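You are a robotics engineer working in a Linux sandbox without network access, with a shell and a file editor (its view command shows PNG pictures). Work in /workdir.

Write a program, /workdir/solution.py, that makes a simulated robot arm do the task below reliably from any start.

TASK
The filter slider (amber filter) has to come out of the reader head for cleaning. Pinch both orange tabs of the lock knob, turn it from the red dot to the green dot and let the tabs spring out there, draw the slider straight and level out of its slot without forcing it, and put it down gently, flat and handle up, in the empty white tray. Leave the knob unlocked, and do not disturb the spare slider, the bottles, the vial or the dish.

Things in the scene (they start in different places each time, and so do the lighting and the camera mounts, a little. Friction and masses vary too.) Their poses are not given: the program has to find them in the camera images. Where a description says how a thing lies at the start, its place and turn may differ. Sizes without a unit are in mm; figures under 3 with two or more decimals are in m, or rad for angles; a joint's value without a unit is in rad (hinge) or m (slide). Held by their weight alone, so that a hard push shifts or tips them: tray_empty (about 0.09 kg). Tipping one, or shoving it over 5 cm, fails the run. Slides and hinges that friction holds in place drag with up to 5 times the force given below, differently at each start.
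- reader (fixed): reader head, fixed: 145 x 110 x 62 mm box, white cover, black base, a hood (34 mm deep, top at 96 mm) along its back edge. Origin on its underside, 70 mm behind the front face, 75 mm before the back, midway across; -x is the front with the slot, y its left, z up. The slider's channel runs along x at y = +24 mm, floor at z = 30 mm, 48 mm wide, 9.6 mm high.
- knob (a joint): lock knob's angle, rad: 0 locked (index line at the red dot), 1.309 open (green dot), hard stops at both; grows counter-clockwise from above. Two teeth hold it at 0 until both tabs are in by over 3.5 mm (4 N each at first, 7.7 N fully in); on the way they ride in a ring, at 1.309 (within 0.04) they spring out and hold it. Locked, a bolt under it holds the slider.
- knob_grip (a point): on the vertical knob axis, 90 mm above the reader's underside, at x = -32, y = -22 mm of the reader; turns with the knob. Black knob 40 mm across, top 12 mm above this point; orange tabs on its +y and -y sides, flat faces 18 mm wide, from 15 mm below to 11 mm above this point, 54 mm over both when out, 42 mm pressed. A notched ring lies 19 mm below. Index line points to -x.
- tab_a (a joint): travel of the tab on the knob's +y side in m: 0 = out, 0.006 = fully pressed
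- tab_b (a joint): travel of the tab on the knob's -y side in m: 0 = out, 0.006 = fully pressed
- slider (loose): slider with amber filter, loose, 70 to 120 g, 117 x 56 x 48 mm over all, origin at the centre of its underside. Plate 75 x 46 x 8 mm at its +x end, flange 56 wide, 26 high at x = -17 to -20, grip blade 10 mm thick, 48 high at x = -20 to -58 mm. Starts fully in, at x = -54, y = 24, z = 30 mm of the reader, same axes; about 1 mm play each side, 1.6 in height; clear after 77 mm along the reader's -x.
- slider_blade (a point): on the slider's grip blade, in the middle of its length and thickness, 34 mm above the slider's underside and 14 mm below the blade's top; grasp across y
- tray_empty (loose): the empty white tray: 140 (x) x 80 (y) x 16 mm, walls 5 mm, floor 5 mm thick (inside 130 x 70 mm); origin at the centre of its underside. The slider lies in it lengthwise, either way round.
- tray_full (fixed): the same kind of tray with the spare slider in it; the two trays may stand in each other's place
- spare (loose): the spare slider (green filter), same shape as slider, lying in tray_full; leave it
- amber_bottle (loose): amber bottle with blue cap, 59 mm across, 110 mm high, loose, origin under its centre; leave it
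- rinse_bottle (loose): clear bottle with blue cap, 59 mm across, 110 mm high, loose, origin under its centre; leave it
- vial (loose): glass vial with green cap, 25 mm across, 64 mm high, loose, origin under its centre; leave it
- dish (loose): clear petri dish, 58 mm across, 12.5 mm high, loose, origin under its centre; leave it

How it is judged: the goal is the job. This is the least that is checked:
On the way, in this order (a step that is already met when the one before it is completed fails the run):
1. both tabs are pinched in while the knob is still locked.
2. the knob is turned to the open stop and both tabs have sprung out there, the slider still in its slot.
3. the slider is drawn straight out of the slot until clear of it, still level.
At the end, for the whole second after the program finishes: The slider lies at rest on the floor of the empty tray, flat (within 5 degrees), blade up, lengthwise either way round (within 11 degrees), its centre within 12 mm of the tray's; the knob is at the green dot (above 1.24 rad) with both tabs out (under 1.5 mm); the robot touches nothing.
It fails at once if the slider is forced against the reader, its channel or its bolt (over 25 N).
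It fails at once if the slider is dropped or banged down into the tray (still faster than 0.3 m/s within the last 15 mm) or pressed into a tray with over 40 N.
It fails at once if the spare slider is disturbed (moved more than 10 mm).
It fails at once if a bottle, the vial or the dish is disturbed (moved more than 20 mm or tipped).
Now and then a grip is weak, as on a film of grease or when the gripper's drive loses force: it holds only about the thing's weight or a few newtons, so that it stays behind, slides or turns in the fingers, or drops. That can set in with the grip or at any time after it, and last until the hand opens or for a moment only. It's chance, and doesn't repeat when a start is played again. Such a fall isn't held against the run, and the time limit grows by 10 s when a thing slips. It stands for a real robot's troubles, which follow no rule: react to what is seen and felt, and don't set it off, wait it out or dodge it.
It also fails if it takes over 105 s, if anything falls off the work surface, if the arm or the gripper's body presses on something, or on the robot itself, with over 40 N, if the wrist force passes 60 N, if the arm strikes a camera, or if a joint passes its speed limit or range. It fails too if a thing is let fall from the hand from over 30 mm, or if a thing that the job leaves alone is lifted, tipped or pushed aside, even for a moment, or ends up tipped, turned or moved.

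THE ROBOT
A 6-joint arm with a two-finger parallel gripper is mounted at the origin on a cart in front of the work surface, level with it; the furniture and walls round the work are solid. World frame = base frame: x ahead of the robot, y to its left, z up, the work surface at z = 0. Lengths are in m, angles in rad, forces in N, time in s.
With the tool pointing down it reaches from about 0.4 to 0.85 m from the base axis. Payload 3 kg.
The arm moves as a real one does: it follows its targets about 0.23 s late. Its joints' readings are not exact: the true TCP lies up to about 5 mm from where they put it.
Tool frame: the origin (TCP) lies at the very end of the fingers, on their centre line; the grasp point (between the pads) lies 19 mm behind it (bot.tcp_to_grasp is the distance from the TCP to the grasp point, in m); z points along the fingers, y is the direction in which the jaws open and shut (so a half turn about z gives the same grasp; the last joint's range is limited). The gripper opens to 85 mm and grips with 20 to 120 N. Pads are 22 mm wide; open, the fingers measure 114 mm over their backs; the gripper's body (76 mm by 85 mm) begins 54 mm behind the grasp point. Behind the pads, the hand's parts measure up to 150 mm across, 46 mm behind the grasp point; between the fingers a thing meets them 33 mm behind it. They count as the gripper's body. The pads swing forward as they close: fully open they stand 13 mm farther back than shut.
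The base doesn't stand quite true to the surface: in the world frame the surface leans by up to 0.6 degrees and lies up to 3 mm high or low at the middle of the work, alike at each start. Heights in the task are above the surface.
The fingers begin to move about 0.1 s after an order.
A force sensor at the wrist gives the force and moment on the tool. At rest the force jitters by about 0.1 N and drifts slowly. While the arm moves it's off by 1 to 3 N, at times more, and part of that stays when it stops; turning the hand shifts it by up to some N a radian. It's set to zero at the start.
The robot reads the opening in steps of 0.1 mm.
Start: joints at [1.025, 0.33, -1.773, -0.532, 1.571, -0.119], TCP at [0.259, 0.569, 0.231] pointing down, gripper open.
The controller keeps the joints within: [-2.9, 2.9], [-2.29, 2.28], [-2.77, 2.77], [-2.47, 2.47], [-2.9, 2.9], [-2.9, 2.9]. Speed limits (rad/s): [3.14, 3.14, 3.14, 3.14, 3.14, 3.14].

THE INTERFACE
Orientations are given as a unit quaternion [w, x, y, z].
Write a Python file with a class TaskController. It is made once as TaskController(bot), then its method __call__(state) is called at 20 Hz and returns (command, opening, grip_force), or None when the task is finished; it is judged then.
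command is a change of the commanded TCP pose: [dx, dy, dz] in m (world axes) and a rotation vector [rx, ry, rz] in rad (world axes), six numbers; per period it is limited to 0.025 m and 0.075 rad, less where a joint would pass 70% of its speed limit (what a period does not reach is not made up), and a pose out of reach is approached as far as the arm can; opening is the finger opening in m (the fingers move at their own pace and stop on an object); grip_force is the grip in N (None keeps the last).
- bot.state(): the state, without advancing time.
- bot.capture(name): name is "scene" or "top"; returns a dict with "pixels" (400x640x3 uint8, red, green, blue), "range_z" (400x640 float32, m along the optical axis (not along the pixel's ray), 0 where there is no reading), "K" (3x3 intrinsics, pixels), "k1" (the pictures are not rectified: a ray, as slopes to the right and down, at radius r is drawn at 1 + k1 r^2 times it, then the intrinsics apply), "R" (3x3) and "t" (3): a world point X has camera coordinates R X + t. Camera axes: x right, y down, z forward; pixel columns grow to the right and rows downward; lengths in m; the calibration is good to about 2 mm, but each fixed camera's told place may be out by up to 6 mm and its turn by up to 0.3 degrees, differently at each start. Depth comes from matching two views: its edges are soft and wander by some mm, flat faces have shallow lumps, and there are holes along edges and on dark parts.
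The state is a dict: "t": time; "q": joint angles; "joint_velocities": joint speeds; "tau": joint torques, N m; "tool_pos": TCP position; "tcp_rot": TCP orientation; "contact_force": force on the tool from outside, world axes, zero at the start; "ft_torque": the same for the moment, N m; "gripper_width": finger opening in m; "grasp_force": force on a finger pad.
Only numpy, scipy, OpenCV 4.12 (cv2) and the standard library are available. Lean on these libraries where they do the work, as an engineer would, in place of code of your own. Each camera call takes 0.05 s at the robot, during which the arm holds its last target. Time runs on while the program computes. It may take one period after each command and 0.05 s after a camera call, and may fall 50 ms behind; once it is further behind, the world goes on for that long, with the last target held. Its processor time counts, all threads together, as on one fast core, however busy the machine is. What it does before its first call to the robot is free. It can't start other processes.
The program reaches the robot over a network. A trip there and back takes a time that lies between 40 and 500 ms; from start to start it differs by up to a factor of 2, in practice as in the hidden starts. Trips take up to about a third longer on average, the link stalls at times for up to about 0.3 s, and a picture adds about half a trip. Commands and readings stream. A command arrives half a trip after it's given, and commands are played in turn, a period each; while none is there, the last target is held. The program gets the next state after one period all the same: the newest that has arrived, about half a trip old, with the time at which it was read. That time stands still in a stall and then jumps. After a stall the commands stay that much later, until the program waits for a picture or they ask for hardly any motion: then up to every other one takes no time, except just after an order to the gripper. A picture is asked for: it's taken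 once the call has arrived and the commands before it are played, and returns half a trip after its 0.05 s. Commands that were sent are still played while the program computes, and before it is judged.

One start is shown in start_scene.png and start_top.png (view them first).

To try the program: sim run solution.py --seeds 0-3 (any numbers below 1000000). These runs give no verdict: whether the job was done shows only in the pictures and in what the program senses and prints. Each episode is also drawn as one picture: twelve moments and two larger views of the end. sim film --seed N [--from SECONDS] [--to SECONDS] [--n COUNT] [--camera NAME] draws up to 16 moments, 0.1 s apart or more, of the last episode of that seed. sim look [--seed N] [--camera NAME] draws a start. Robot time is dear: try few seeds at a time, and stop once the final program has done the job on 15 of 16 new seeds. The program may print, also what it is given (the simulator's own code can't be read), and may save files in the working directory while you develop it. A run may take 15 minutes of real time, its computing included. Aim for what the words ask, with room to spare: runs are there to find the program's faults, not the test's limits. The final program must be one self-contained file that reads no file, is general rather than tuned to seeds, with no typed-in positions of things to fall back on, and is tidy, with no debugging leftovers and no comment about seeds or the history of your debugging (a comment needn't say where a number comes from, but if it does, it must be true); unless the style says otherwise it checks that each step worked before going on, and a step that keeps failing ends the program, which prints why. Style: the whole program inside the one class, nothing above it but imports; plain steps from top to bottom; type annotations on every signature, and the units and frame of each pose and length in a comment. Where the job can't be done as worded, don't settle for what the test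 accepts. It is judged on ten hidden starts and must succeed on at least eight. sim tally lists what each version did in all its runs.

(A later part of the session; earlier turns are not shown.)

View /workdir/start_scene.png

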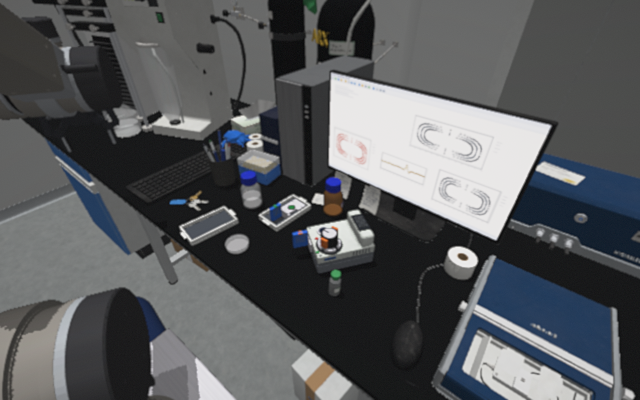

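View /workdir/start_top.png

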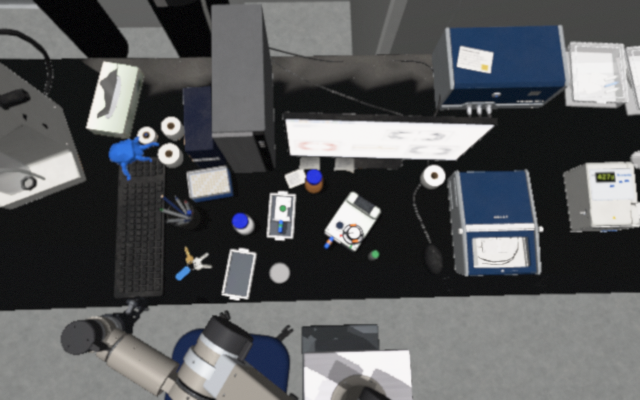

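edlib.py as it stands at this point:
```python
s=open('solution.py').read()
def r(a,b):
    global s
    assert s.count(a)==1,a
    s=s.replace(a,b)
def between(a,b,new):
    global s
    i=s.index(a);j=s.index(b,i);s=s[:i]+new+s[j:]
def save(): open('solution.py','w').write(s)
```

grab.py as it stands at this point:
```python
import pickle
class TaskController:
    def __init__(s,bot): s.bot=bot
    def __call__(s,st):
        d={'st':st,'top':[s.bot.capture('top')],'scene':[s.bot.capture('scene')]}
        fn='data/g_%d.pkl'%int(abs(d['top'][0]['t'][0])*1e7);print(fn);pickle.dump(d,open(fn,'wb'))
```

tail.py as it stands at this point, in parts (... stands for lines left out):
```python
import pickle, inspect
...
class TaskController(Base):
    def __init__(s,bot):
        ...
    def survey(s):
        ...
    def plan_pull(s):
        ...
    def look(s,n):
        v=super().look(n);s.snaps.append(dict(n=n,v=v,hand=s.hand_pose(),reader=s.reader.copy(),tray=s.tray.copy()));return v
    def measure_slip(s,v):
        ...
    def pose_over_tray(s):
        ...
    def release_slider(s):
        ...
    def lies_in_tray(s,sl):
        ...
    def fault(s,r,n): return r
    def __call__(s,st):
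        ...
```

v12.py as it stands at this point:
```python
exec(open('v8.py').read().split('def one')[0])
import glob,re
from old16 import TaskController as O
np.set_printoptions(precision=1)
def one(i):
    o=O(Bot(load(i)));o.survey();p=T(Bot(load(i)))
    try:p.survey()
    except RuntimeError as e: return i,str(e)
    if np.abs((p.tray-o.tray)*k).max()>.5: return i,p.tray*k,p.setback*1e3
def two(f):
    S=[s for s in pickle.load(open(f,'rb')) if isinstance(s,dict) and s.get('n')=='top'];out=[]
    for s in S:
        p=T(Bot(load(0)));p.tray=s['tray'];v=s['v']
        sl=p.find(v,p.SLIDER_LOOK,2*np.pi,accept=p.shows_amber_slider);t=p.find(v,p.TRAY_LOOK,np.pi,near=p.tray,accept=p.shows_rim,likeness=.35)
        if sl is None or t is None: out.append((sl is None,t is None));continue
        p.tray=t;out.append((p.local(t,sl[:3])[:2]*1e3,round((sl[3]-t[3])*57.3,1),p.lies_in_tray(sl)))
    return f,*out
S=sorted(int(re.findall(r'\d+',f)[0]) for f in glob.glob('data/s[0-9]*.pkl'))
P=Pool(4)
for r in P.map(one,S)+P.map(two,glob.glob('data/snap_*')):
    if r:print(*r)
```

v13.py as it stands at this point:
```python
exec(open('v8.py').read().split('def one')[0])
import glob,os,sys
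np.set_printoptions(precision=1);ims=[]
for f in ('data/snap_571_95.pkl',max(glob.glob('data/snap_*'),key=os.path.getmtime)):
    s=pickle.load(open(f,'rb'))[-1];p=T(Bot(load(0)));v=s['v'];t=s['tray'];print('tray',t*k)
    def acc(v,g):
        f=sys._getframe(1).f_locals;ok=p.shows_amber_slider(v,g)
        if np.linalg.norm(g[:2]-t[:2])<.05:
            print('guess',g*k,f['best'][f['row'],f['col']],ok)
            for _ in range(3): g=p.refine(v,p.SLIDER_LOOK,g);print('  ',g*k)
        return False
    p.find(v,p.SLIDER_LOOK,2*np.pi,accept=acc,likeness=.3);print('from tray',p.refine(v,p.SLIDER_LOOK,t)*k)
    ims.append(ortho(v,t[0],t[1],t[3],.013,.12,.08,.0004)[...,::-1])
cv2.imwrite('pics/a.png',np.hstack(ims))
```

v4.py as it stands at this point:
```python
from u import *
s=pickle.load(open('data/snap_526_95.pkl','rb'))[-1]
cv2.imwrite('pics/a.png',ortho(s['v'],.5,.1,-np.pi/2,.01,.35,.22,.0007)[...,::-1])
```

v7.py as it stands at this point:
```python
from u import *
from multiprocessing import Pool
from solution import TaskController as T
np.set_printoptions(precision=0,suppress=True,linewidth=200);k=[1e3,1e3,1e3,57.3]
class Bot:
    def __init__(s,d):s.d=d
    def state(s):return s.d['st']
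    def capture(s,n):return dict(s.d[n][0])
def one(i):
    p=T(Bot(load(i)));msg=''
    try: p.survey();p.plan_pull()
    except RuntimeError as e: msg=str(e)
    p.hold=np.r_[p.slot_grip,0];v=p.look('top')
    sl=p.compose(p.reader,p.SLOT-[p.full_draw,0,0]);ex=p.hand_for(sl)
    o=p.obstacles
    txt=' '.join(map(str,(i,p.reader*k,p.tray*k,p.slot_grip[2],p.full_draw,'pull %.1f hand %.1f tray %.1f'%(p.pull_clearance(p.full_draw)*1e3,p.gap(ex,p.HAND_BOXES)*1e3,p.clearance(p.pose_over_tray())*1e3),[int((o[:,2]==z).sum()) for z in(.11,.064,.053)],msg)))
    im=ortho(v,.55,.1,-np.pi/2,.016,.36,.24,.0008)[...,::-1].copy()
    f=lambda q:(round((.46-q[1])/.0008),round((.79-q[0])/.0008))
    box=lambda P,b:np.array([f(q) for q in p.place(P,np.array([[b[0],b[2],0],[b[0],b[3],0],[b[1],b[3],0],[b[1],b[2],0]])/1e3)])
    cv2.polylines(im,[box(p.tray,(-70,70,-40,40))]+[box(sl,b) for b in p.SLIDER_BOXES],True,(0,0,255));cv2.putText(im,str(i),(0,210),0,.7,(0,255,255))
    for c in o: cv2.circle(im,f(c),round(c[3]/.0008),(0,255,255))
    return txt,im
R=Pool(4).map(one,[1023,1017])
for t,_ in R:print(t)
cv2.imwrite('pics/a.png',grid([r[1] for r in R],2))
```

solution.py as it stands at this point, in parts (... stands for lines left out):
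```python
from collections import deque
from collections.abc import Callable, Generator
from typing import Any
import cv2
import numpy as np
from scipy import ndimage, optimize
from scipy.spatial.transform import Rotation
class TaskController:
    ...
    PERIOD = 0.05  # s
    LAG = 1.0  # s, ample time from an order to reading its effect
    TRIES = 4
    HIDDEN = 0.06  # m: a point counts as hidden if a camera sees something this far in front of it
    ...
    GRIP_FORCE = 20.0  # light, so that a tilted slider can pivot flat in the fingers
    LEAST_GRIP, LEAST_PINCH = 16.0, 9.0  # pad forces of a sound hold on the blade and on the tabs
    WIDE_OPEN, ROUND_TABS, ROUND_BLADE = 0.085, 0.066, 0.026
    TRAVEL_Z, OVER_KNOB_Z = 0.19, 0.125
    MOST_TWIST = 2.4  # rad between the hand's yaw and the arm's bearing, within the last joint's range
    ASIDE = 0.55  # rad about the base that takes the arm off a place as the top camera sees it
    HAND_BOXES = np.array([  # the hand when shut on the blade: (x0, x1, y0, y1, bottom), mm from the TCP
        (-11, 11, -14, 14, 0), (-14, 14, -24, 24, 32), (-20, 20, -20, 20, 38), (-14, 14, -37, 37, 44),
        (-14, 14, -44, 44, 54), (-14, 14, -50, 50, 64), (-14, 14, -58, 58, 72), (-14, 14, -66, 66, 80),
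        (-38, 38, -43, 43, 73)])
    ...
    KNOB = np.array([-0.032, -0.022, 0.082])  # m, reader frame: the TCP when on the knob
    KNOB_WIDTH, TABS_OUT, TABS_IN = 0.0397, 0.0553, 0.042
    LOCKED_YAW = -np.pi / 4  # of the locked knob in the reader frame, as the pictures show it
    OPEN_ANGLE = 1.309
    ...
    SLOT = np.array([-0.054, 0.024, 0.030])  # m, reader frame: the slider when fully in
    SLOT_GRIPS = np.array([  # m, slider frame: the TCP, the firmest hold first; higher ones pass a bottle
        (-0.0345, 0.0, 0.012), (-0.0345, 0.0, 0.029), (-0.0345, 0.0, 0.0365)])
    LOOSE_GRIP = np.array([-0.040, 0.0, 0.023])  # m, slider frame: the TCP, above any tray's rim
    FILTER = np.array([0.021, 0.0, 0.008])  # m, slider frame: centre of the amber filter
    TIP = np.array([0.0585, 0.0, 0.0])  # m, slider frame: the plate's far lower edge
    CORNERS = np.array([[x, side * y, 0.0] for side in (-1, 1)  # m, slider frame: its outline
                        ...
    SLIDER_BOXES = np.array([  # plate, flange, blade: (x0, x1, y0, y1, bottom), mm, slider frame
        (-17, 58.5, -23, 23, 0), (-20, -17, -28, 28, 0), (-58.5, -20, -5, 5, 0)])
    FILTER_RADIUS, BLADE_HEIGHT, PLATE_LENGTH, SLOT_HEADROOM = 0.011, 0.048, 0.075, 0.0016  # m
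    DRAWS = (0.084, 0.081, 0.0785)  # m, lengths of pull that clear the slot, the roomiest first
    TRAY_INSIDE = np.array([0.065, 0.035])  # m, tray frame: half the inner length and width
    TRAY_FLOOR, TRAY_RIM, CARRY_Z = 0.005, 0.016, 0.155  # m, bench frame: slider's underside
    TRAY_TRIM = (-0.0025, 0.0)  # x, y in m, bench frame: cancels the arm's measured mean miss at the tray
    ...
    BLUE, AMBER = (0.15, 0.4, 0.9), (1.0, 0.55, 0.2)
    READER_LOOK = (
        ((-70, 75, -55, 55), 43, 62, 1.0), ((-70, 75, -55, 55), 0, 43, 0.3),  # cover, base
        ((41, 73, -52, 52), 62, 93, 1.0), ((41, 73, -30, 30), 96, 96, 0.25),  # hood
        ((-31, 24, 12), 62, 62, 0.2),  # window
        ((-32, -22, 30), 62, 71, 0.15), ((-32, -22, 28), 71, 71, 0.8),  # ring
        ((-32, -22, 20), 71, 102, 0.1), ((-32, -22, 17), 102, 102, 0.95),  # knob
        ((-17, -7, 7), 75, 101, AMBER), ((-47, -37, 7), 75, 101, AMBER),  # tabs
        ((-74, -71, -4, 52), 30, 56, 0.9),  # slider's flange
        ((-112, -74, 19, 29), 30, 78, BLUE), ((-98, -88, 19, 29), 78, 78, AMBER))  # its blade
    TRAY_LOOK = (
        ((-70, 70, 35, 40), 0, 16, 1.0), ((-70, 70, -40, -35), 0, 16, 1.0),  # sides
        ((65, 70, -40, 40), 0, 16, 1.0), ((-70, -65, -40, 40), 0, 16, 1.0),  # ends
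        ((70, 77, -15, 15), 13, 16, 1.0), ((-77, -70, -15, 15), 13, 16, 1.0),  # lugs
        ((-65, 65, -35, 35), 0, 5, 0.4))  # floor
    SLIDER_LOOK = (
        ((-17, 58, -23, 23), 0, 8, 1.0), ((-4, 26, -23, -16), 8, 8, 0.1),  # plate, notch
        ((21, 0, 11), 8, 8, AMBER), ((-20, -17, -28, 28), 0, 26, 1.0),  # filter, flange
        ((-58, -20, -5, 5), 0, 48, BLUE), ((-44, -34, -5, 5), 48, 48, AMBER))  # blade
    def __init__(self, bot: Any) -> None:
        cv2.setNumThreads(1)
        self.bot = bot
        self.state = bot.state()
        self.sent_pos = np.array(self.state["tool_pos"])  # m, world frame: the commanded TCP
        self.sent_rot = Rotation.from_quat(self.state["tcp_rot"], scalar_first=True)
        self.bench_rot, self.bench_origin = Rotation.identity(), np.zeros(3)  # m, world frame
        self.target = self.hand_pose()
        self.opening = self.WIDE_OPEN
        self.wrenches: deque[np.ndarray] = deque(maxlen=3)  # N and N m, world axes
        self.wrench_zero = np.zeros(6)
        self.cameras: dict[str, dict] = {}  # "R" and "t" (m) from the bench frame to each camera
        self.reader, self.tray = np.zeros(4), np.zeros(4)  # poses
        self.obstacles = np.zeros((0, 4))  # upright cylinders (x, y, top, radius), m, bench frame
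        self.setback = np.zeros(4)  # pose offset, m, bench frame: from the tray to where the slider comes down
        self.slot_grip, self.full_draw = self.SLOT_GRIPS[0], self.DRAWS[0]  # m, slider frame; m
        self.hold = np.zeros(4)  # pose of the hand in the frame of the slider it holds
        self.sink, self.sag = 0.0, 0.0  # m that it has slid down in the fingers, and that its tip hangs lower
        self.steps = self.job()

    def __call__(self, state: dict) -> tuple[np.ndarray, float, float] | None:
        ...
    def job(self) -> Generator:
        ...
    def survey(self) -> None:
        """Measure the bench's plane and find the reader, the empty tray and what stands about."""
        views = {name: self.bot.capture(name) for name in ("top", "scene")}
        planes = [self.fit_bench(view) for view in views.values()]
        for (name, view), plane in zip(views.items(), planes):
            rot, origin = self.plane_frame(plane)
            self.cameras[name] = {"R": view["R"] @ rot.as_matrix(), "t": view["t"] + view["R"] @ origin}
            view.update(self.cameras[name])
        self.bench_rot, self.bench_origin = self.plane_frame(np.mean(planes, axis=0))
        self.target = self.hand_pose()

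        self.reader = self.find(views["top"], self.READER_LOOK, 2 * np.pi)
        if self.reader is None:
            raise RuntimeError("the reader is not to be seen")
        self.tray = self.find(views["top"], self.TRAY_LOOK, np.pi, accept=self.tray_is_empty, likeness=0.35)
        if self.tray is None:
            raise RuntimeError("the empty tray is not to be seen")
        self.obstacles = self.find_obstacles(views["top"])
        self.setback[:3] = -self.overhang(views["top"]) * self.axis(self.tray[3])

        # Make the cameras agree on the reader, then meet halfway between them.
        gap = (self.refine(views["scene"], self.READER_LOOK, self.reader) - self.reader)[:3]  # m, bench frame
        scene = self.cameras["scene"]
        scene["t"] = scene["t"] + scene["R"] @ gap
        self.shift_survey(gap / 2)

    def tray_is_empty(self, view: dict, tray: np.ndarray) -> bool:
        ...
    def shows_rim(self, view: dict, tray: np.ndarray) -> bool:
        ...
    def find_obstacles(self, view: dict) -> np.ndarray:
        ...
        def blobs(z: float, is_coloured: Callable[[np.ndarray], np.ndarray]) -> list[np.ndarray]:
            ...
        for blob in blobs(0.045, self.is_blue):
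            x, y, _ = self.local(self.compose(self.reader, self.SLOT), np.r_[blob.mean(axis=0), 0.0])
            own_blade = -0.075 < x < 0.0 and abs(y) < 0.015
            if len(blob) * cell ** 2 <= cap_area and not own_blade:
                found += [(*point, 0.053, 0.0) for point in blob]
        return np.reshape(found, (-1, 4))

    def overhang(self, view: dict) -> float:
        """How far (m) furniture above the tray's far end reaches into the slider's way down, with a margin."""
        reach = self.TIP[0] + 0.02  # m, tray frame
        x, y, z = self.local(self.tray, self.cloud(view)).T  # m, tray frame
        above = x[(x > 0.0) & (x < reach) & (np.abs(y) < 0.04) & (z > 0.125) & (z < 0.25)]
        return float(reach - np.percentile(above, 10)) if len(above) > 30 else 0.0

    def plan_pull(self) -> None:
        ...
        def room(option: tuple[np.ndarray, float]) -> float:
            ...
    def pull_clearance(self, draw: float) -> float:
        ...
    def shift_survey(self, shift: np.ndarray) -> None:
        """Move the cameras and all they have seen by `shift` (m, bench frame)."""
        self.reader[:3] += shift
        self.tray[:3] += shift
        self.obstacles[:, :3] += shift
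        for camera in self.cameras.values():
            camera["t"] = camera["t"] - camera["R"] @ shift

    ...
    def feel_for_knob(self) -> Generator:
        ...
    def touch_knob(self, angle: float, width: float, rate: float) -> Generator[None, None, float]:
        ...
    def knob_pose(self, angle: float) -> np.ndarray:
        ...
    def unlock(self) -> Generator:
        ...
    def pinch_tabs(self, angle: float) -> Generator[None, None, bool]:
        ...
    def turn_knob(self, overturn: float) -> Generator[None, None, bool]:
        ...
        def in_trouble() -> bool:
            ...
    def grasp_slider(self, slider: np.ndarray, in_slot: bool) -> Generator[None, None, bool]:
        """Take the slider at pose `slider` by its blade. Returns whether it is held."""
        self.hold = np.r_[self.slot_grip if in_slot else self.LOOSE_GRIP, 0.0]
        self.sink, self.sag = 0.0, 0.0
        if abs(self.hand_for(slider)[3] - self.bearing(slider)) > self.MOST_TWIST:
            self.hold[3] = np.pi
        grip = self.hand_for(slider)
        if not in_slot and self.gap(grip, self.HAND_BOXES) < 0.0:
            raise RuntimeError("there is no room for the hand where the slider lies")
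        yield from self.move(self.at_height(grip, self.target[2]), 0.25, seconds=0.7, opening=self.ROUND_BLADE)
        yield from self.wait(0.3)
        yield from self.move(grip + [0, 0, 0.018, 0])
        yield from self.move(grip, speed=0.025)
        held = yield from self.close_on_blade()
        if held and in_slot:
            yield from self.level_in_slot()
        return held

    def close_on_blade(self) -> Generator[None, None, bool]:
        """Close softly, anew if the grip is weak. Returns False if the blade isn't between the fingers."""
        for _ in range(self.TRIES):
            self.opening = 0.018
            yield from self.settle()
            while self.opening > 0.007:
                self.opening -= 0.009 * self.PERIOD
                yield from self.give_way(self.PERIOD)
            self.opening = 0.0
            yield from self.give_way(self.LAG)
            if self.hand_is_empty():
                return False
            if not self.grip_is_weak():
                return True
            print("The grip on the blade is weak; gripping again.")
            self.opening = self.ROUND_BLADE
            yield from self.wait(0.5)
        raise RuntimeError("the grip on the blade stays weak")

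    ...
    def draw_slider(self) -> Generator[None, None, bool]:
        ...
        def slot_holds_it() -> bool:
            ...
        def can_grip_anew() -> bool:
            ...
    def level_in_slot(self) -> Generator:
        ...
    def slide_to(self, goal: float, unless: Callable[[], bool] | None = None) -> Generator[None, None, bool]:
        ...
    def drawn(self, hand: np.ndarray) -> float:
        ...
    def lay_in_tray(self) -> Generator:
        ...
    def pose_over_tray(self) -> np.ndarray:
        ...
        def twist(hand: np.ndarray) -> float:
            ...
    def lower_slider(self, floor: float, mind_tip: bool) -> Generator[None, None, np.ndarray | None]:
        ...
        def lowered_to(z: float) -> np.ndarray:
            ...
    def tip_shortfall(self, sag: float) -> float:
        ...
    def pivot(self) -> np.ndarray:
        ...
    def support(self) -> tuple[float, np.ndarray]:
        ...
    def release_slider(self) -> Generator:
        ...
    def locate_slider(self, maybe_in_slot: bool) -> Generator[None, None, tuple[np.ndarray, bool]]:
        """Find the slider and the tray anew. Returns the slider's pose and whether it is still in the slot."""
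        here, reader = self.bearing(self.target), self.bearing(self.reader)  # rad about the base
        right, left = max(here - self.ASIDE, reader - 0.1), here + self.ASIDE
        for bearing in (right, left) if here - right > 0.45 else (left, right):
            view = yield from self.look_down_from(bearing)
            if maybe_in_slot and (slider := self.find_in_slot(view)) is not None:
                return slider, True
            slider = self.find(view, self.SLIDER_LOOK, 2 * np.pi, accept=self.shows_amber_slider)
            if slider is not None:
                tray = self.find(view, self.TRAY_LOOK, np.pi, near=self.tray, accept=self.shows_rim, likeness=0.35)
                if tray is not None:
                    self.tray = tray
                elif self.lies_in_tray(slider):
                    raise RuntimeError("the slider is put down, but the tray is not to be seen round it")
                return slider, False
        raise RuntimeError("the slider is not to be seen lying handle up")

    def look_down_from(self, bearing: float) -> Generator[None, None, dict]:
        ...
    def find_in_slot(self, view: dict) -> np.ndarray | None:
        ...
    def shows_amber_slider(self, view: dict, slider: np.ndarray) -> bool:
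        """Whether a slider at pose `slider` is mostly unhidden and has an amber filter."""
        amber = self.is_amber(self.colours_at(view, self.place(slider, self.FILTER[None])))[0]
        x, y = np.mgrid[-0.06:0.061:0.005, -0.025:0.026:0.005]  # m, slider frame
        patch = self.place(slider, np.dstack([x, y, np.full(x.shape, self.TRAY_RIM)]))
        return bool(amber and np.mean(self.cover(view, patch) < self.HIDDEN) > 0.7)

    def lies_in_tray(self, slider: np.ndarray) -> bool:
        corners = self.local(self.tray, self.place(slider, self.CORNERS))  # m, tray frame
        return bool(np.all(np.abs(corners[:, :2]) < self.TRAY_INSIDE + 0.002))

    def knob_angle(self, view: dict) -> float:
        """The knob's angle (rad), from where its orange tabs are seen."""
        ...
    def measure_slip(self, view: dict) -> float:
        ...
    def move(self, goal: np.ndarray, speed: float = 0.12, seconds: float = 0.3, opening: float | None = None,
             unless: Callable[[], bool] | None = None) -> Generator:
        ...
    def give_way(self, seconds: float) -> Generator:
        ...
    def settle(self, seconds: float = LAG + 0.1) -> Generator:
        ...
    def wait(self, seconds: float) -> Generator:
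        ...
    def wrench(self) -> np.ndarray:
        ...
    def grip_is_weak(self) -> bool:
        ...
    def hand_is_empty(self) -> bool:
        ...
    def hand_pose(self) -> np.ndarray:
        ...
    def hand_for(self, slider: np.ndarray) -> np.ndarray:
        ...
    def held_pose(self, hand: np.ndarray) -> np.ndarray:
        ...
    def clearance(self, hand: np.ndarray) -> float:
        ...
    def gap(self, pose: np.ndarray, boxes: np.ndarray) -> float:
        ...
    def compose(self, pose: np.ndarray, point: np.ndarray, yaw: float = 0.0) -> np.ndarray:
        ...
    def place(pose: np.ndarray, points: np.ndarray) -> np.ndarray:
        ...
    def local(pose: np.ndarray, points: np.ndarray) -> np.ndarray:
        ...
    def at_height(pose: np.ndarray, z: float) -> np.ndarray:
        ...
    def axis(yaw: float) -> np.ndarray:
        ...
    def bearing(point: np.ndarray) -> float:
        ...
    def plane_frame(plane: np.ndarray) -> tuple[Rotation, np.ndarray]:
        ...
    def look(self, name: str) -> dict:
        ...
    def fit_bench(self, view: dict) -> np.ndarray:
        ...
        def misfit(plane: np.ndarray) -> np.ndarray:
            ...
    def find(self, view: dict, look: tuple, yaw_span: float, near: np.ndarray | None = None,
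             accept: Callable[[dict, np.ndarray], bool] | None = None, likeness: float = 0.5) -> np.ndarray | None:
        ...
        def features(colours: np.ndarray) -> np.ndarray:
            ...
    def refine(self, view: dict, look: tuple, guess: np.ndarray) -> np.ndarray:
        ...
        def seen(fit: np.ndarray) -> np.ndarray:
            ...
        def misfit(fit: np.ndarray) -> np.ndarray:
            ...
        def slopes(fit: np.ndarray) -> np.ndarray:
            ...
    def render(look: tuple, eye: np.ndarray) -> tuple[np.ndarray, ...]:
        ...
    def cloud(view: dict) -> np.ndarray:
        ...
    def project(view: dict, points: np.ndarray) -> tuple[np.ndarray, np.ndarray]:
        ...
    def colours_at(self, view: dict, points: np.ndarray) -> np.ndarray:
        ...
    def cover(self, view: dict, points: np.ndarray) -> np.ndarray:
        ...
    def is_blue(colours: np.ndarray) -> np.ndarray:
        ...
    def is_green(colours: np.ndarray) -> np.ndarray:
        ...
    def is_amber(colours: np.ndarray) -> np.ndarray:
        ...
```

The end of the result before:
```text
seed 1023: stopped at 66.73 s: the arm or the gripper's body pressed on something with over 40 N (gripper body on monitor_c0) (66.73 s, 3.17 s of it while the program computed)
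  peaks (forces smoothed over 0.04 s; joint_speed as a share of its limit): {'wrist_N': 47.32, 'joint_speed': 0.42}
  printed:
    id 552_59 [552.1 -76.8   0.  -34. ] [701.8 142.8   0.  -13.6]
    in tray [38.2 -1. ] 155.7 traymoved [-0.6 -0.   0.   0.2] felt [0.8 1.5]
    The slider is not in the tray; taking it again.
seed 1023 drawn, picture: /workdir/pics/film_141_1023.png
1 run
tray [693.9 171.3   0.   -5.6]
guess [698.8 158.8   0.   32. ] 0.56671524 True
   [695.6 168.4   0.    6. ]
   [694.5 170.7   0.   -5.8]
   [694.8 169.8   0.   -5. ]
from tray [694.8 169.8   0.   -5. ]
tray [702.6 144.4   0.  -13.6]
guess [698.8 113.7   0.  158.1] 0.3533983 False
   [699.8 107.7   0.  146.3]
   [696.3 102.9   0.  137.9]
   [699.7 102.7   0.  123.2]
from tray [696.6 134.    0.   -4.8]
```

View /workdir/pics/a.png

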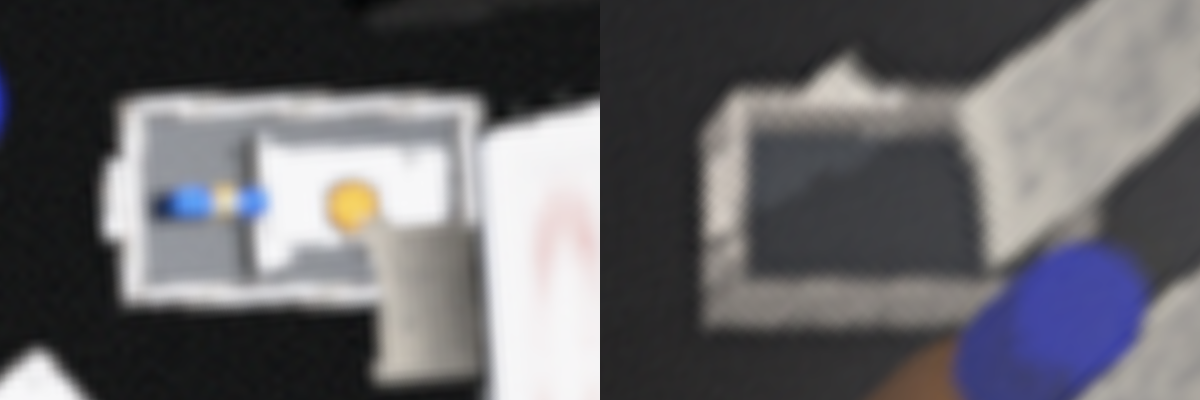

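```bash
cd /workdir && python3 - <<'E'
from edlib import *
between('''        """Whether a slider at pose `slider` is mostly unhidden''','''    def lies_in_tray''','''        """Whether a slider at pose `slider` is mostly unhidden, with an amber filter and a blue blade in place."""
        on_filter = self.FILTER + [(0.0, 0.0, 0.0), (-0.007, 0.0, 0.0)]  # m, slider frame, as are all points below
        amber = self.is_amber(self.colours_at(view, self.place(slider, on_filter))).any()
        x, y = np.meshgrid([-0.051, -0.027], np.linspace(-0.008, 0.008, 5))
        blade = self.colours_at(view, self.place(slider, np.dstack([x, y, np.full(x.shape, self.BLADE_HEIGHT)])))
        blue = (blade[..., 2] > 1.5 * blade[..., 0] + 0.05).any(axis=0).all()
        x, y = np.mgrid[-0.06:0.061:0.005, -0.025:0.026:0.005]
        patch = self.place(slider, np.dstack([x, y, np.full(x.shape, self.TRAY_RIM)]))
        return bool(amber and blue and np.mean(self.cover(view, patch) < self.HIDDEN) > 0.7)

''')
r("""        right, left = max(here""","""        let_go = self.at_height(self.held_pose(self.target), 0.0)
        right, left = max(here""")
r("""accept=self.shows_amber_slider)
""","""accept=self.shows_amber_slider)
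            if slider is None and self.shows_amber_slider(view, let_go):  # too much hidden for the search
                slider = self.refine(view, self.SLIDER_LOOK, let_go)
""")
r("""        self.setback = np.zeros(4)""","""        self.furniture = np.zeros((0, 3))  # points seen higher up than the bottles, m, bench frame
        self.setback = np.zeros(4)""")
r("""        self.setback[:3] = -self.overhang(views["top"]) *""","""        points = self.cloud(views["top"])  # m, bench frame
        self.furniture = points[(points[:, 2] > 0.125) & (points[:, 2] < 0.25)]
        self.setback[:3] = -self.overhang() *""")
r("def overhang(self, view: dict)","def overhang(self)")
r("x, y, z = self.local(self.tray, self.cloud(view)).T","x, y, _ = self.local(self.tray, self.furniture).T")
r(" & (np.abs(y) < 0.04) & (z > 0.125) & (z < 0.25)]"," & (np.abs(y) < 0.04)]")
r("""        self.obstacles[:, :3] += shift
""","""        self.obstacles[:, :3] += shift
        self.furniture += shift
""")
r("if not in_slot and self.gap(grip, self.HAND_BOXES) < 0.0:","if not in_slot and (self.gap(grip, self.HAND_BOXES) < 0.0 or self.is_under_furniture(slider)):")
r("""    def close_on_blade(""",'''    def is_under_furniture(self, slider: np.ndarray) -> bool:
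        """Whether the hand or the slider at pose `slider` would meet furniture on the way up."""
        points = self.local(slider, self.furniture)[:, :2]  # m, slider frame
        by_hand = np.linalg.norm(points - self.hold[:2], axis=1) < 0.075
        by_tip = np.linalg.norm(points - self.TIP[:2], axis=1) < 0.025
        return np.count_nonzero(by_hand | by_tip) > 30

    def close_on_blade(''')
save()
E
awk 'length>120' solution.py
sed -i "s/tray=s.tray.copy()));return v/tray=s.tray.copy()));pickle.dump(s.snaps,open(f'data\/snap_{s.id}.pkl','wb'));return v/" tail.py
sed -i "s/^    if np.abs((p.tray-o.tray)\*k).max()>.5:/    p.hold=np.r_[p.LOOSE_GRIP,0]\n    if p.is_under_furniture(p.tray) or p.is_under_furniture(p.compose(p.reader,p.SLOT-[.084,0,0])): return i,'under',p.tray*k\n&/" v12.py; python3 v12.py
cat solution.py tail.py > dev.py; sim run dev.py --seeds 1023
```

```text
1 under [658.9 164.3   0.    1.5]
1011 under [694.4 171.1   0.   -5.6]
1017 under [682.5 122.    0.   16.1]
1023 under [701.8 142.8   0.  -13.6]
1025 under [690.  138.8   0.   13.8]
data/snap_585_47.pkl
data/snap_494_89.pkl (array([ 1.6, -1.4]), np.float64(0.6), True)
data/snap_526_95.pkl (True, False) (array([  76.3, -302.5]), np.float64(-64.3), False) (array([0.3, 2.5]), np.float64(0.1), True)
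data/snap_558_67.pkl (True, False) (array([ 2.5, -0.5]), np.float64(0.6), True)
data/snap_551_85.pkl (array([ 1.5, -0.3]), np.float64(0.6), True)
data/snap_525_94.pkl
data/snap_492_61.pkl (array([2.7, 0.2]), np.float64(0.0), True)
data/snap_569_87.pkl (array([4.7, 2.5]), np.float64(1.2), True)
data/snap_518_94.pkl (array([ 2.3, -1.1]), np.float64(-0.3), True)
data/snap_588_78.pkl (array([0.5, 2.4]), np.float64(0.3), True)
data/snap_587_48.pkl (array([-189.8, -163.6]), np.float64(-31.2), False) (True, False)
data/snap_512_99.pkl (array([-1.3,  6.2]), np.float64(-1.0), True)
data/snap_552_59.pkl
data/snap_555_67.pkl
data/snap_500_79.pkl (array([ 1.2, -1.1]), np.float64(0.5), True)
data/snap_575_95.pkl (array([1.8, 1.4]), np.float64(0.3), True)
data/snap_555_85.pkl (True, False) (array([2.7, 1.9]), np.float64(0.7), True)
data/snap_571_95.pkl (True, False)
data/snap_612_96.pkl (array([-14.9, -75.8]), np.float64(-54.7), False) (array([2.6, 0.1]), np.float64(-0.2), True)
data/snap_555_84.pkl (array([1.8, 1.8]), np.float64(0.9), True)
seed 1023: ran (64.69 s, 2.13 s of it while the program computed)
  peaks (forces smoothed over 0.04 s; joint_speed as a share of its limit): {'wrist_N': 17.78, 'joint_speed': 0.42}
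  printed:
    id 552_59 [552.1 -76.8   0.  -34. ] [701.8 142.8   0.  -13.6]
    in tray [ 0.8 -0.5] 0.4 traymoved [-0.5 -0.   0.   0.2] felt [0.8 1.6]
    Done: the slider lies in the tray and the knob is unlocked.
    grip12 draw84.0 feel_f@0 unlock@18 grasp_@27 draw_s@33 [lag-1.02 sink0.0 sag-0.0] lay_in@40 [lag-1.56 sink0.0 sag-0.0] z6.3 releas@57 locate@59 end@62
    {'feel_f': 18, 'unlock': 15, 'grasp_': 4, 'draw_s': 3, 'lay_in': 4, 'releas': 10, 'locate': 3, 'end': 1}
seed 1023 drawn, picture: /workdir/pics/film_142_1023.png
1 run
```

```bash
cd /workdir && cat > v14.py <<'E'
exec(open('v8.py').read().split('def one')[0])
import glob,sys
np.set_printoptions(precision=2);ims=[]
for f in sorted(glob.glob('data/snap_*')):
    S=[s for s in pickle.load(open(f,'rb')) if isinstance(s,dict) and s.get('n')=='top']
    if not S: continue
    s=S[-1];p=T(Bot(load(0)));v=s['v'];t=s['tray'];sl=p.refine(v,p.SLIDER_LOOK,t)
    c=p.colours_at(v,p.place(sl,np.array([[-.051,0,.048],[-.027,0,.048]])))
    print(f,p.shows_amber_slider(v,t),p.shows_amber_slider(v,sl),p.lies_in_tray.__func__ and (sl-t)*k,c.ravel())
    if '587_48' in f or '552_59' in f:
        ims.append(ortho(v,t[0],t[1],t[3],.013,.12,.08,.0004)[...,::-1])
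        def acc(v,g):
            if np.linalg.norm(g[:2]-t[:2])<.05:print('  guess',(g-sl)*k)
            return False
        p.find(v,p.SLIDER_LOOK,2*np.pi,accept=acc)
cv2.imwrite('pics/a.png',np.hstack(ims))
E
python3 v14.py
```

View /workdir/pics/a.png

```text
data/snap_492_61.pkl True True [ 1.74 -0.04  0.   -0.09] [0.35 0.49 0.82 0.35 0.47 0.77]
data/snap_494_89.pkl True True [ 1.   -1.24  0.    0.82] [0.33 0.51 0.88 0.35 0.53 0.87]
data/snap_500_79.pkl True True [ 1.15 -1.34  0.    0.47] [0.37 0.55 0.9  0.37 0.54 0.89]
data/snap_512_99.pkl True True [ 0.02  5.66  0.   -0.95] [0.31 0.47 0.8  0.35 0.49 0.81]
data/snap_518_94.pkl True True [ 0.88 -1.71  0.   -0.56] [0.27 0.43 0.76 0.32 0.47 0.8 ]
data/snap_526_95.pkl True True [0.17 1.39 0.   0.21] [0.4  0.53 0.85 0.38 0.53 0.85]
data/snap_551_85.pkl True True [ 0.79 -0.23  0.    0.63] [0.29 0.44 0.76 0.3  0.45 0.78]
data/snap_552_59.pkl True True [ 0.39 -0.76  0.    0.69] [0.26 0.39 0.69 0.36 0.46 0.75]
  guess [ 25.76 -14.92   0.   136.62]
data/snap_555_84.pkl True True [1.75 0.96 0.   0.62] [0.36 0.58 0.93 0.35 0.55 0.91]
data/snap_555_85.pkl True True [2.65 0.95 0.   0.45] [0.36 0.56 0.92 0.35 0.55 0.92]
data/snap_558_67.pkl True True [ 2.25 -0.99  0.    0.55] [0.37 0.53 0.86 0.32 0.48 0.8 ]
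data/snap_569_87.pkl True True [4.31 1.73 0.   1.04] [0.31 0.52 0.91 0.29 0.5  0.91]
data/snap_571_95.pkl True True [ 0.9  -1.42  0.    0.54] [0.38 0.62 0.93 0.41 0.61 0.92]
data/snap_575_95.pkl True True [0.18 0.77 0.   0.28] [0.33 0.51 0.85 0.38 0.53 0.83]
data/snap_587_48.pkl True True [-0.3  -1.46  0.    0.64] [0.29 0.46 0.8  0.37 0.52 0.83]
  guess [ 2.34 -1.64  0.    1.17]
  guess [  37.34    3.36    0.   -182.19]
data/snap_588_78.pkl True True [-1.01  1.32  0.    0.33] [0.24 0.42 0.76 0.26 0.43 0.75]
data/snap_612_96.pkl True True [ 1.95  0.15  0.   -0.26] [0.34 0.56 0.89 0.36 0.55 0.89]
```

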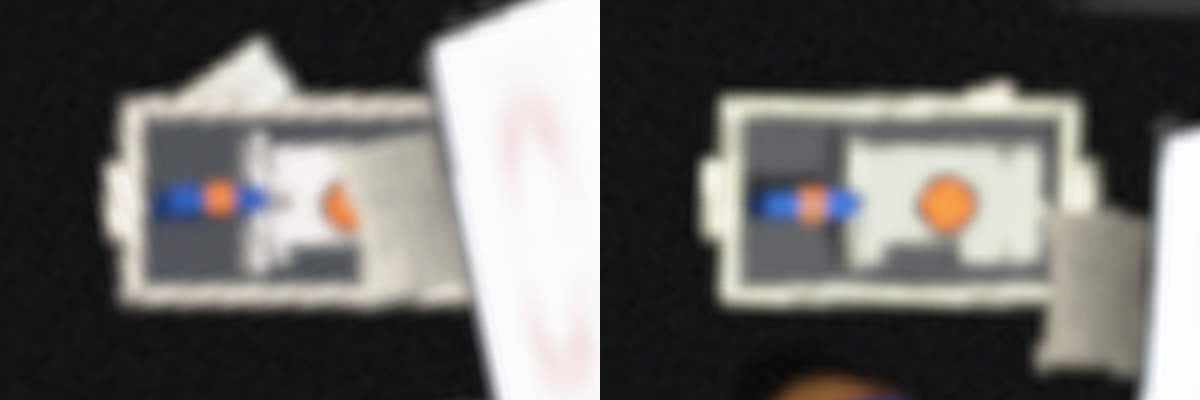

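```bash
cd /workdir && python3 - <<'E'
from edlib import *
r("np.meshgrid([-0.051, -0.027], np.linspace(-0.008, 0.008, 5))","np.mgrid[-0.057:-0.020:0.004, -0.008:0.009:0.004]")
r("""(blade[..., 2] > 1.5 * blade[..., 0] + 0.05).any(axis=0).all()""","""(blade[..., 2] > 1.5 * blade[..., 0] + 0.05).reshape(2, -1).any(axis=1).all()  # in both halves""")
save()
E
awk 'length>120' solution.py; sed -i 's/P.map(one,S)+//' v12.py; python3 v12.py | grep "("; sim run solution.py --seeds 1032-1039 | grep -v "printed:\|drawn"; sim tally | tail -1
```

```text
data/snap_494_89.pkl (array([ 1.6, -1.4]), np.float64(0.6), True)
data/snap_526_95.pkl (True, False) (array([  76.3, -302.5]), np.float64(-64.3), False) (array([0.3, 2.5]), np.float64(0.1), True)
data/snap_558_67.pkl (True, False) (array([ 2.5, -0.5]), np.float64(0.6), True)
data/snap_551_85.pkl (array([ 1.5, -0.3]), np.float64(0.6), True)
data/snap_492_61.pkl (array([2.7, 0.2]), np.float64(0.0), True)
data/snap_569_87.pkl (array([4.7, 2.5]), np.float64(1.2), True)
data/snap_518_94.pkl (array([ 2.3, -1.1]), np.float64(-0.3), True)
data/snap_588_78.pkl (array([0.5, 2.4]), np.float64(0.3), True)
data/snap_587_48.pkl (array([-189.8, -163.6]), np.float64(-31.2), False) (array([ 0.6, -1.2]), np.float64(0.5), True)
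data/snap_512_99.pkl (array([-1.3,  6.2]), np.float64(-1.0), True)
data/snap_552_59.pkl (True, False)
data/snap_500_79.pkl (array([ 1.2, -1.1]), np.float64(0.5), True)
data/snap_575_95.pkl (array([1.8, 1.4]), np.float64(0.3), True)
data/snap_555_85.pkl (True, False) (array([2.7, 1.9]), np.float64(0.7), True)
data/snap_571_95.pkl (True, False)
data/snap_612_96.pkl (array([-14.9, -75.8]), np.float64(-54.7), False) (array([2.6, 0.1]), np.float64(-0.2), True)
data/snap_555_84.pkl (array([1.8, 1.8]), np.float64(0.9), True)
seed 1032: ran (70.03 s, 3.92 s of it while the program computed)
  peaks (forces smoothed over 0.04 s; joint_speed as a share of its limit): {'wrist_N': 13.08, 'joint_speed': 0.42}
    Done: the slider lies in the tray and the knob is unlocked.
seed 1033: ran (68.32 s, 3.19 s of it while the program computed)
  peaks (forces smoothed over 0.04 s; joint_speed as a share of its limit): {'wrist_N': 17.11, 'joint_speed': 0.42}
    Done: the slider lies in the tray and the knob is unlocked.
seed 1034: ran (65.83 s, 3.11 s of it while the program computed)
  peaks (forces smoothed over 0.04 s; joint_speed as a share of its limit): {'wrist_N': 17.1, 'joint_speed': 0.42}
    Done: the slider lies in the tray and the knob is unlocked.
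seed 1035: ran (63.76 s, 3.75 s of it while the program computed)
  peaks (forces smoothed over 0.04 s; joint_speed as a share of its limit): {'wrist_N': 25.71, 'joint_speed': 0.42}
    Done: the slider lies in the tray and the knob is unlocked.
seed 1036: ran (66.43 s, 3.89 s of it while the program computed)
  peaks (forces smoothed over 0.04 s; joint_speed as a share of its limit): {'wrist_N': 17.03, 'joint_speed': 0.42}
    Done: the slider lies in the tray and the knob is unlocked.
seed 1037: ran (62.36 s, 3.04 s of it while the program computed)
  peaks (forces smoothed over 0.04 s; joint_speed as a share of its limit): {'wrist_N': 19.38, 'joint_speed': 0.42}
    Done: the slider lies in the tray and the knob is unlocked.
seed 1038: ran (64.18 s, 2.77 s of it while the program computed)
  peaks (forces smoothed over 0.04 s; joint_speed as a share of its limit): {'wrist_N': 14.52, 'joint_speed': 0.42}
    Done: the slider lies in the tray and the knob is unlocked.
seed 1039: ran (65.55 s, 3.46 s of it while the program computed)
  peaks (forces smoothed over 0.04 s; joint_speed as a share of its limit): {'wrist_N': 23.24, 'joint_speed': 0.42}
    Done: the slider lies in the tray and the knob is unlocked.
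8 run
version 19, solution.py as it stands: 8 runs, on seeds 1032-1039; peak wrist force 26 N, highest fall 0 mm, largest shift of a thing to be left alone 0 mm
```

```bash
cd /workdir && sim run solution.py --seeds 1040-1047 | grep -v "printed:\|drawn"; sim tally | tail -1; python3 - <<'E'
import cv2,glob,numpy as np
ims=[]
for s in range(1032,1048):
  for f in glob.glob(f'pics/film_*_{s}.png'):
    im=cv2.imread(f);a=im[845:1015,190:450];b=im[855:1025,770:1030]
    t=cv2.resize(np.hstack([a,b]),None,fx=1.6,fy=1.6,interpolation=cv2.INTER_CUBIC);cv2.putText(t,str(s),(5,260),0,.8,(0,255,255),2);ims.append(t)
if len(ims)%2: ims.append(ims[0]*0)
cv2.imwrite('pics/a.png',np.vstack([np.hstack(ims[i:i+2]) for i in range(0,len(ims),2)]))
E
```

View /workdir/pics/a.png

```text
seed 1040: ran (64.83 s, 2.51 s of it while the program computed)
  peaks (forces smoothed over 0.04 s; joint_speed as a share of its limit): {'wrist_N': 16.22, 'joint_speed': 0.42}
    Done: the slider lies in the tray and the knob is unlocked.
seed 1041: ran (62.27 s, 2.83 s of it while the program computed)
  peaks (forces smoothed over 0.04 s; joint_speed as a share of its limit): {'wrist_N': 16.21, 'joint_speed': 0.42}
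    Done: the slider lies in the tray and the knob is unlocked.
seed 1042: ran (64.5 s, 2.85 s of it while the program computed)
  peaks (forces smoothed over 0.04 s; joint_speed as a share of its limit): {'wrist_N': 15.62, 'joint_speed': 0.42}
    Done: the slider lies in the tray and the knob is unlocked.
seed 1043: ran (65.97 s, 3.94 s of it while the program computed)
  peaks (forces smoothed over 0.04 s; joint_speed as a share of its limit): {'wrist_N': 20.3, 'joint_speed': 0.42}
    Done: the slider lies in the tray and the knob is unlocked.
seed 1044: ran (63.42 s, 3.08 s of it while the program computed)
  peaks (forces smoothed over 0.04 s; joint_speed as a share of its limit): {'wrist_N': 21.62, 'joint_speed': 0.42}
    Done: the slider lies in the tray and the knob is unlocked.
seed 1045: ran (66.03 s, 4.51 s of it while the program computed)
  peaks (forces smoothed over 0.04 s; joint_speed as a share of its limit): {'wrist_N': 18.66, 'joint_speed': 0.42}
    Done: the slider lies in the tray and the knob is unlocked.
seed 1046: ran (63.09 s, 2.86 s of it while the program computed)
  peaks (forces smoothed over 0.04 s; joint_speed as a share of its limit): {'wrist_N': 19.56, 'joint_speed': 0.42}
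    Done: the slider lies in the tray and the knob is unlocked.
seed 1047: ran (64.78 s, 3.47 s of it while the program computed)
  peaks (forces smoothed over 0.04 s; joint_speed as a share of its limit): {'wrist_N': 22.72, 'joint_speed': 0.41}
    Done: the slider lies in the tray and the knob is unlocked.
8 run
version 19, solution.py as it stands: 16 runs, on seeds 1032-1047; peak wrist force 26 N, highest fall 0 mm, largest shift of a thing to be left alone 2 mm
```

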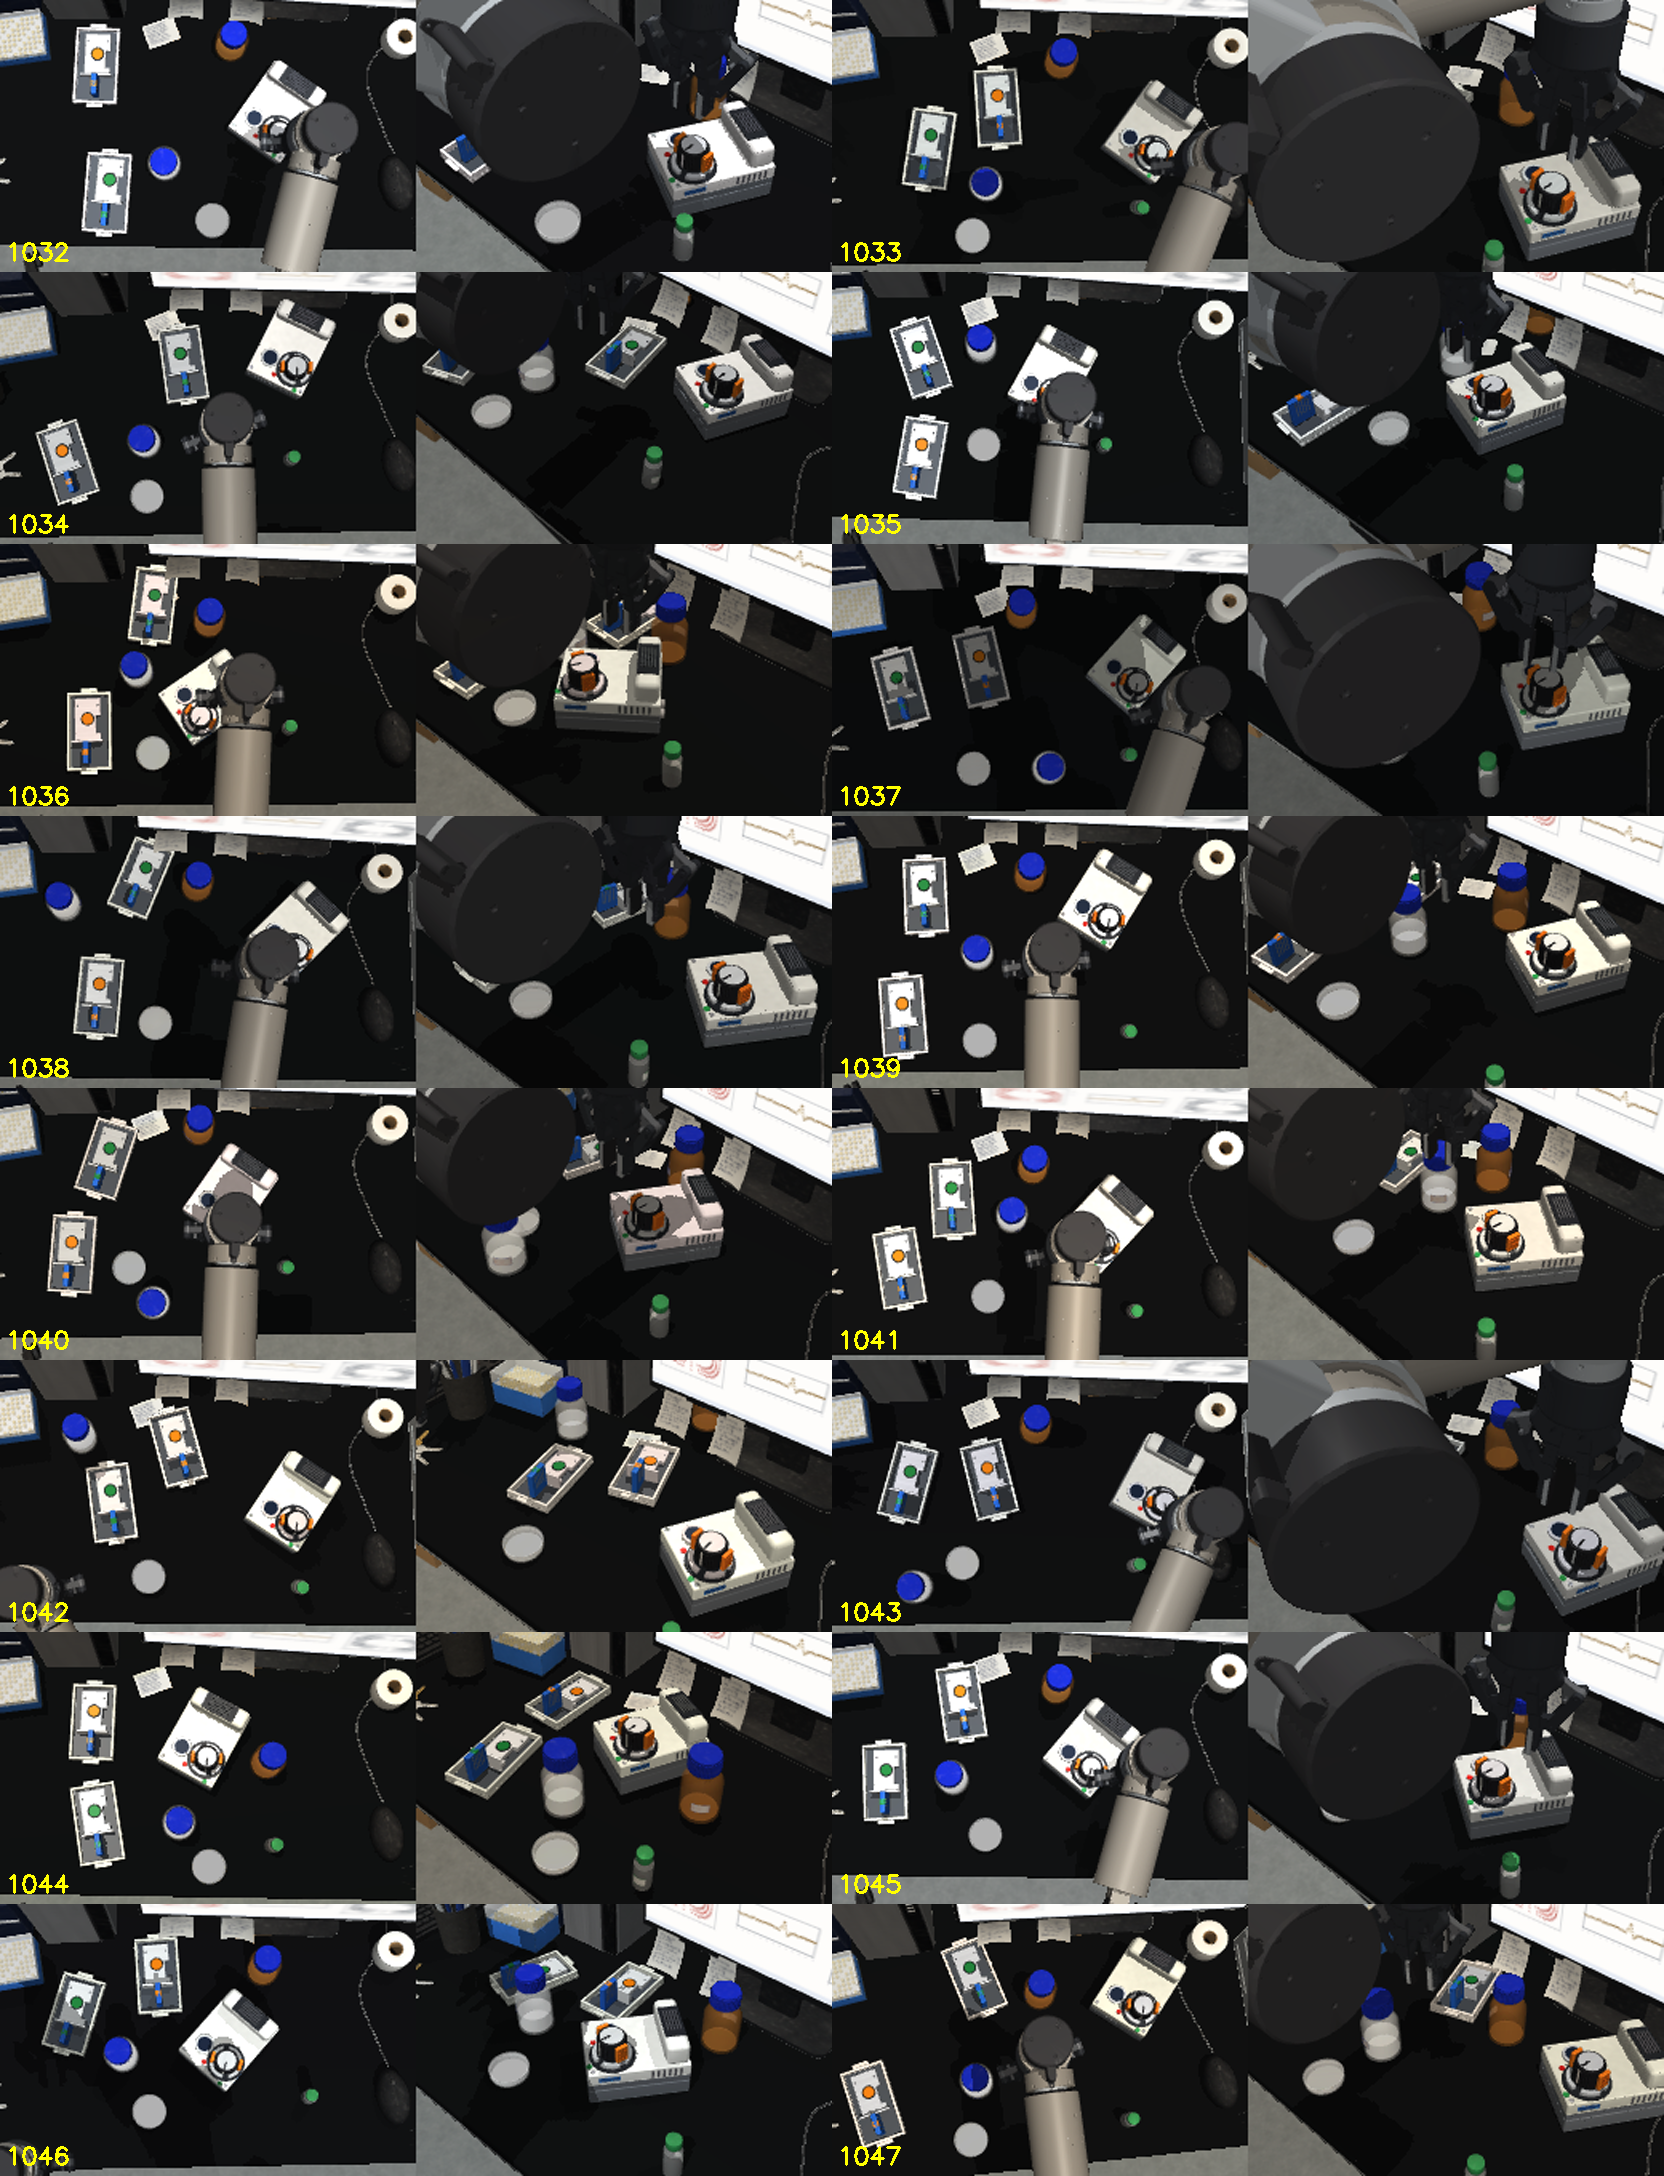

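```bash
cd /workdir && sim run grab.py --seeds 1040-1047 > g.txt; python3 - <<'E'
import re,os
for m in re.finditer(r'seed (\d+): ran.*?(data/g_\d+.pkl)',open('g.txt').read(),re.S): os.rename(m[2],f'data/s{m[1]}.pkl')
E
sed -i 's/\[1023,1017\])/range(1040,1048))/' v7.py; python3 v7.py; grep -n -i "seed\|debug\|dbg\|pickle\|open(" solution.py; python3 - <<'E'
import ast,re
s=open('solution.py').read();t=ast.parse(s);print([type(n).__name__ for n in t.body])
for n in ast.walk(t):
    if isinstance(n,ast.FunctionDef):
        if n.returns is None or any(a.annotation is None and a.arg!='self' for a in n.args.args): print('ann',n.name)
        if len(re.findall(r'\b'+n.name+r'\b',s))<2: print('unused',n.name)
E
sim tally | grep "as it stands"
```

```text
1040 [552.  31.   0. -36.] [453. 319.   0.  -4.] 0.012 0.084 pull 12.9 hand 13.2 tray 65.2 [2, 1, 166] 
1041 [531. -35.   0. -43.] [456. 333.   0.  11.] 0.012 0.084 pull 36.7 hand 62.8 tray 81.7 [2, 1, 354] 
1042 [518. -88.   0. -34.] [626. 116.   0.  15.] 0.012 0.084 pull 79.7 hand 103.5 tray 111.9 [2, 1, 604] 
1043 [ 545. -145.    0.  -30.] [565. 154.   0.  13.] 0.012 0.084 pull 22.4 hand 40.7 tray 56.9 [2, 1, 369] 
1044 [571.  81.   0. -28.] [606. 281.   0.  -1.] 0.0365 0.084 pull -1.8 hand 11.6 tray 143.1 [2, 1, 343] 
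1045 [529.  -9.   0. -40.] [620. 227.   0.  10.] 0.012 0.084 pull 62.6 hand 62.6 tray 41.2 [2, 1, 390] 
1046 [517.  43.   0. -43.] [646. 166.   0.   3.] 0.012 0.084 pull 30.9 hand 33.9 tray 50.9 [2, 1, 511] 
1047 [ 592. -111.    0.  -39.] [441. 382.   0.  14.] 0.012 0.084 pull 49.7 hand 74.5 tray 96.4 [2, 1, 690] 
['ImportFrom', 'ImportFrom', 'ImportFrom', 'Import', 'Import', 'ImportFrom', 'ImportFrom', 'ClassDef']
unused __init__
unused __call__
version 19, solution.py as it stands: 16 runs, on seeds 1032-1047; peak wrist force 26 N, highest fall 0 mm, largest shift of a thing to be left alone 2 mm
```

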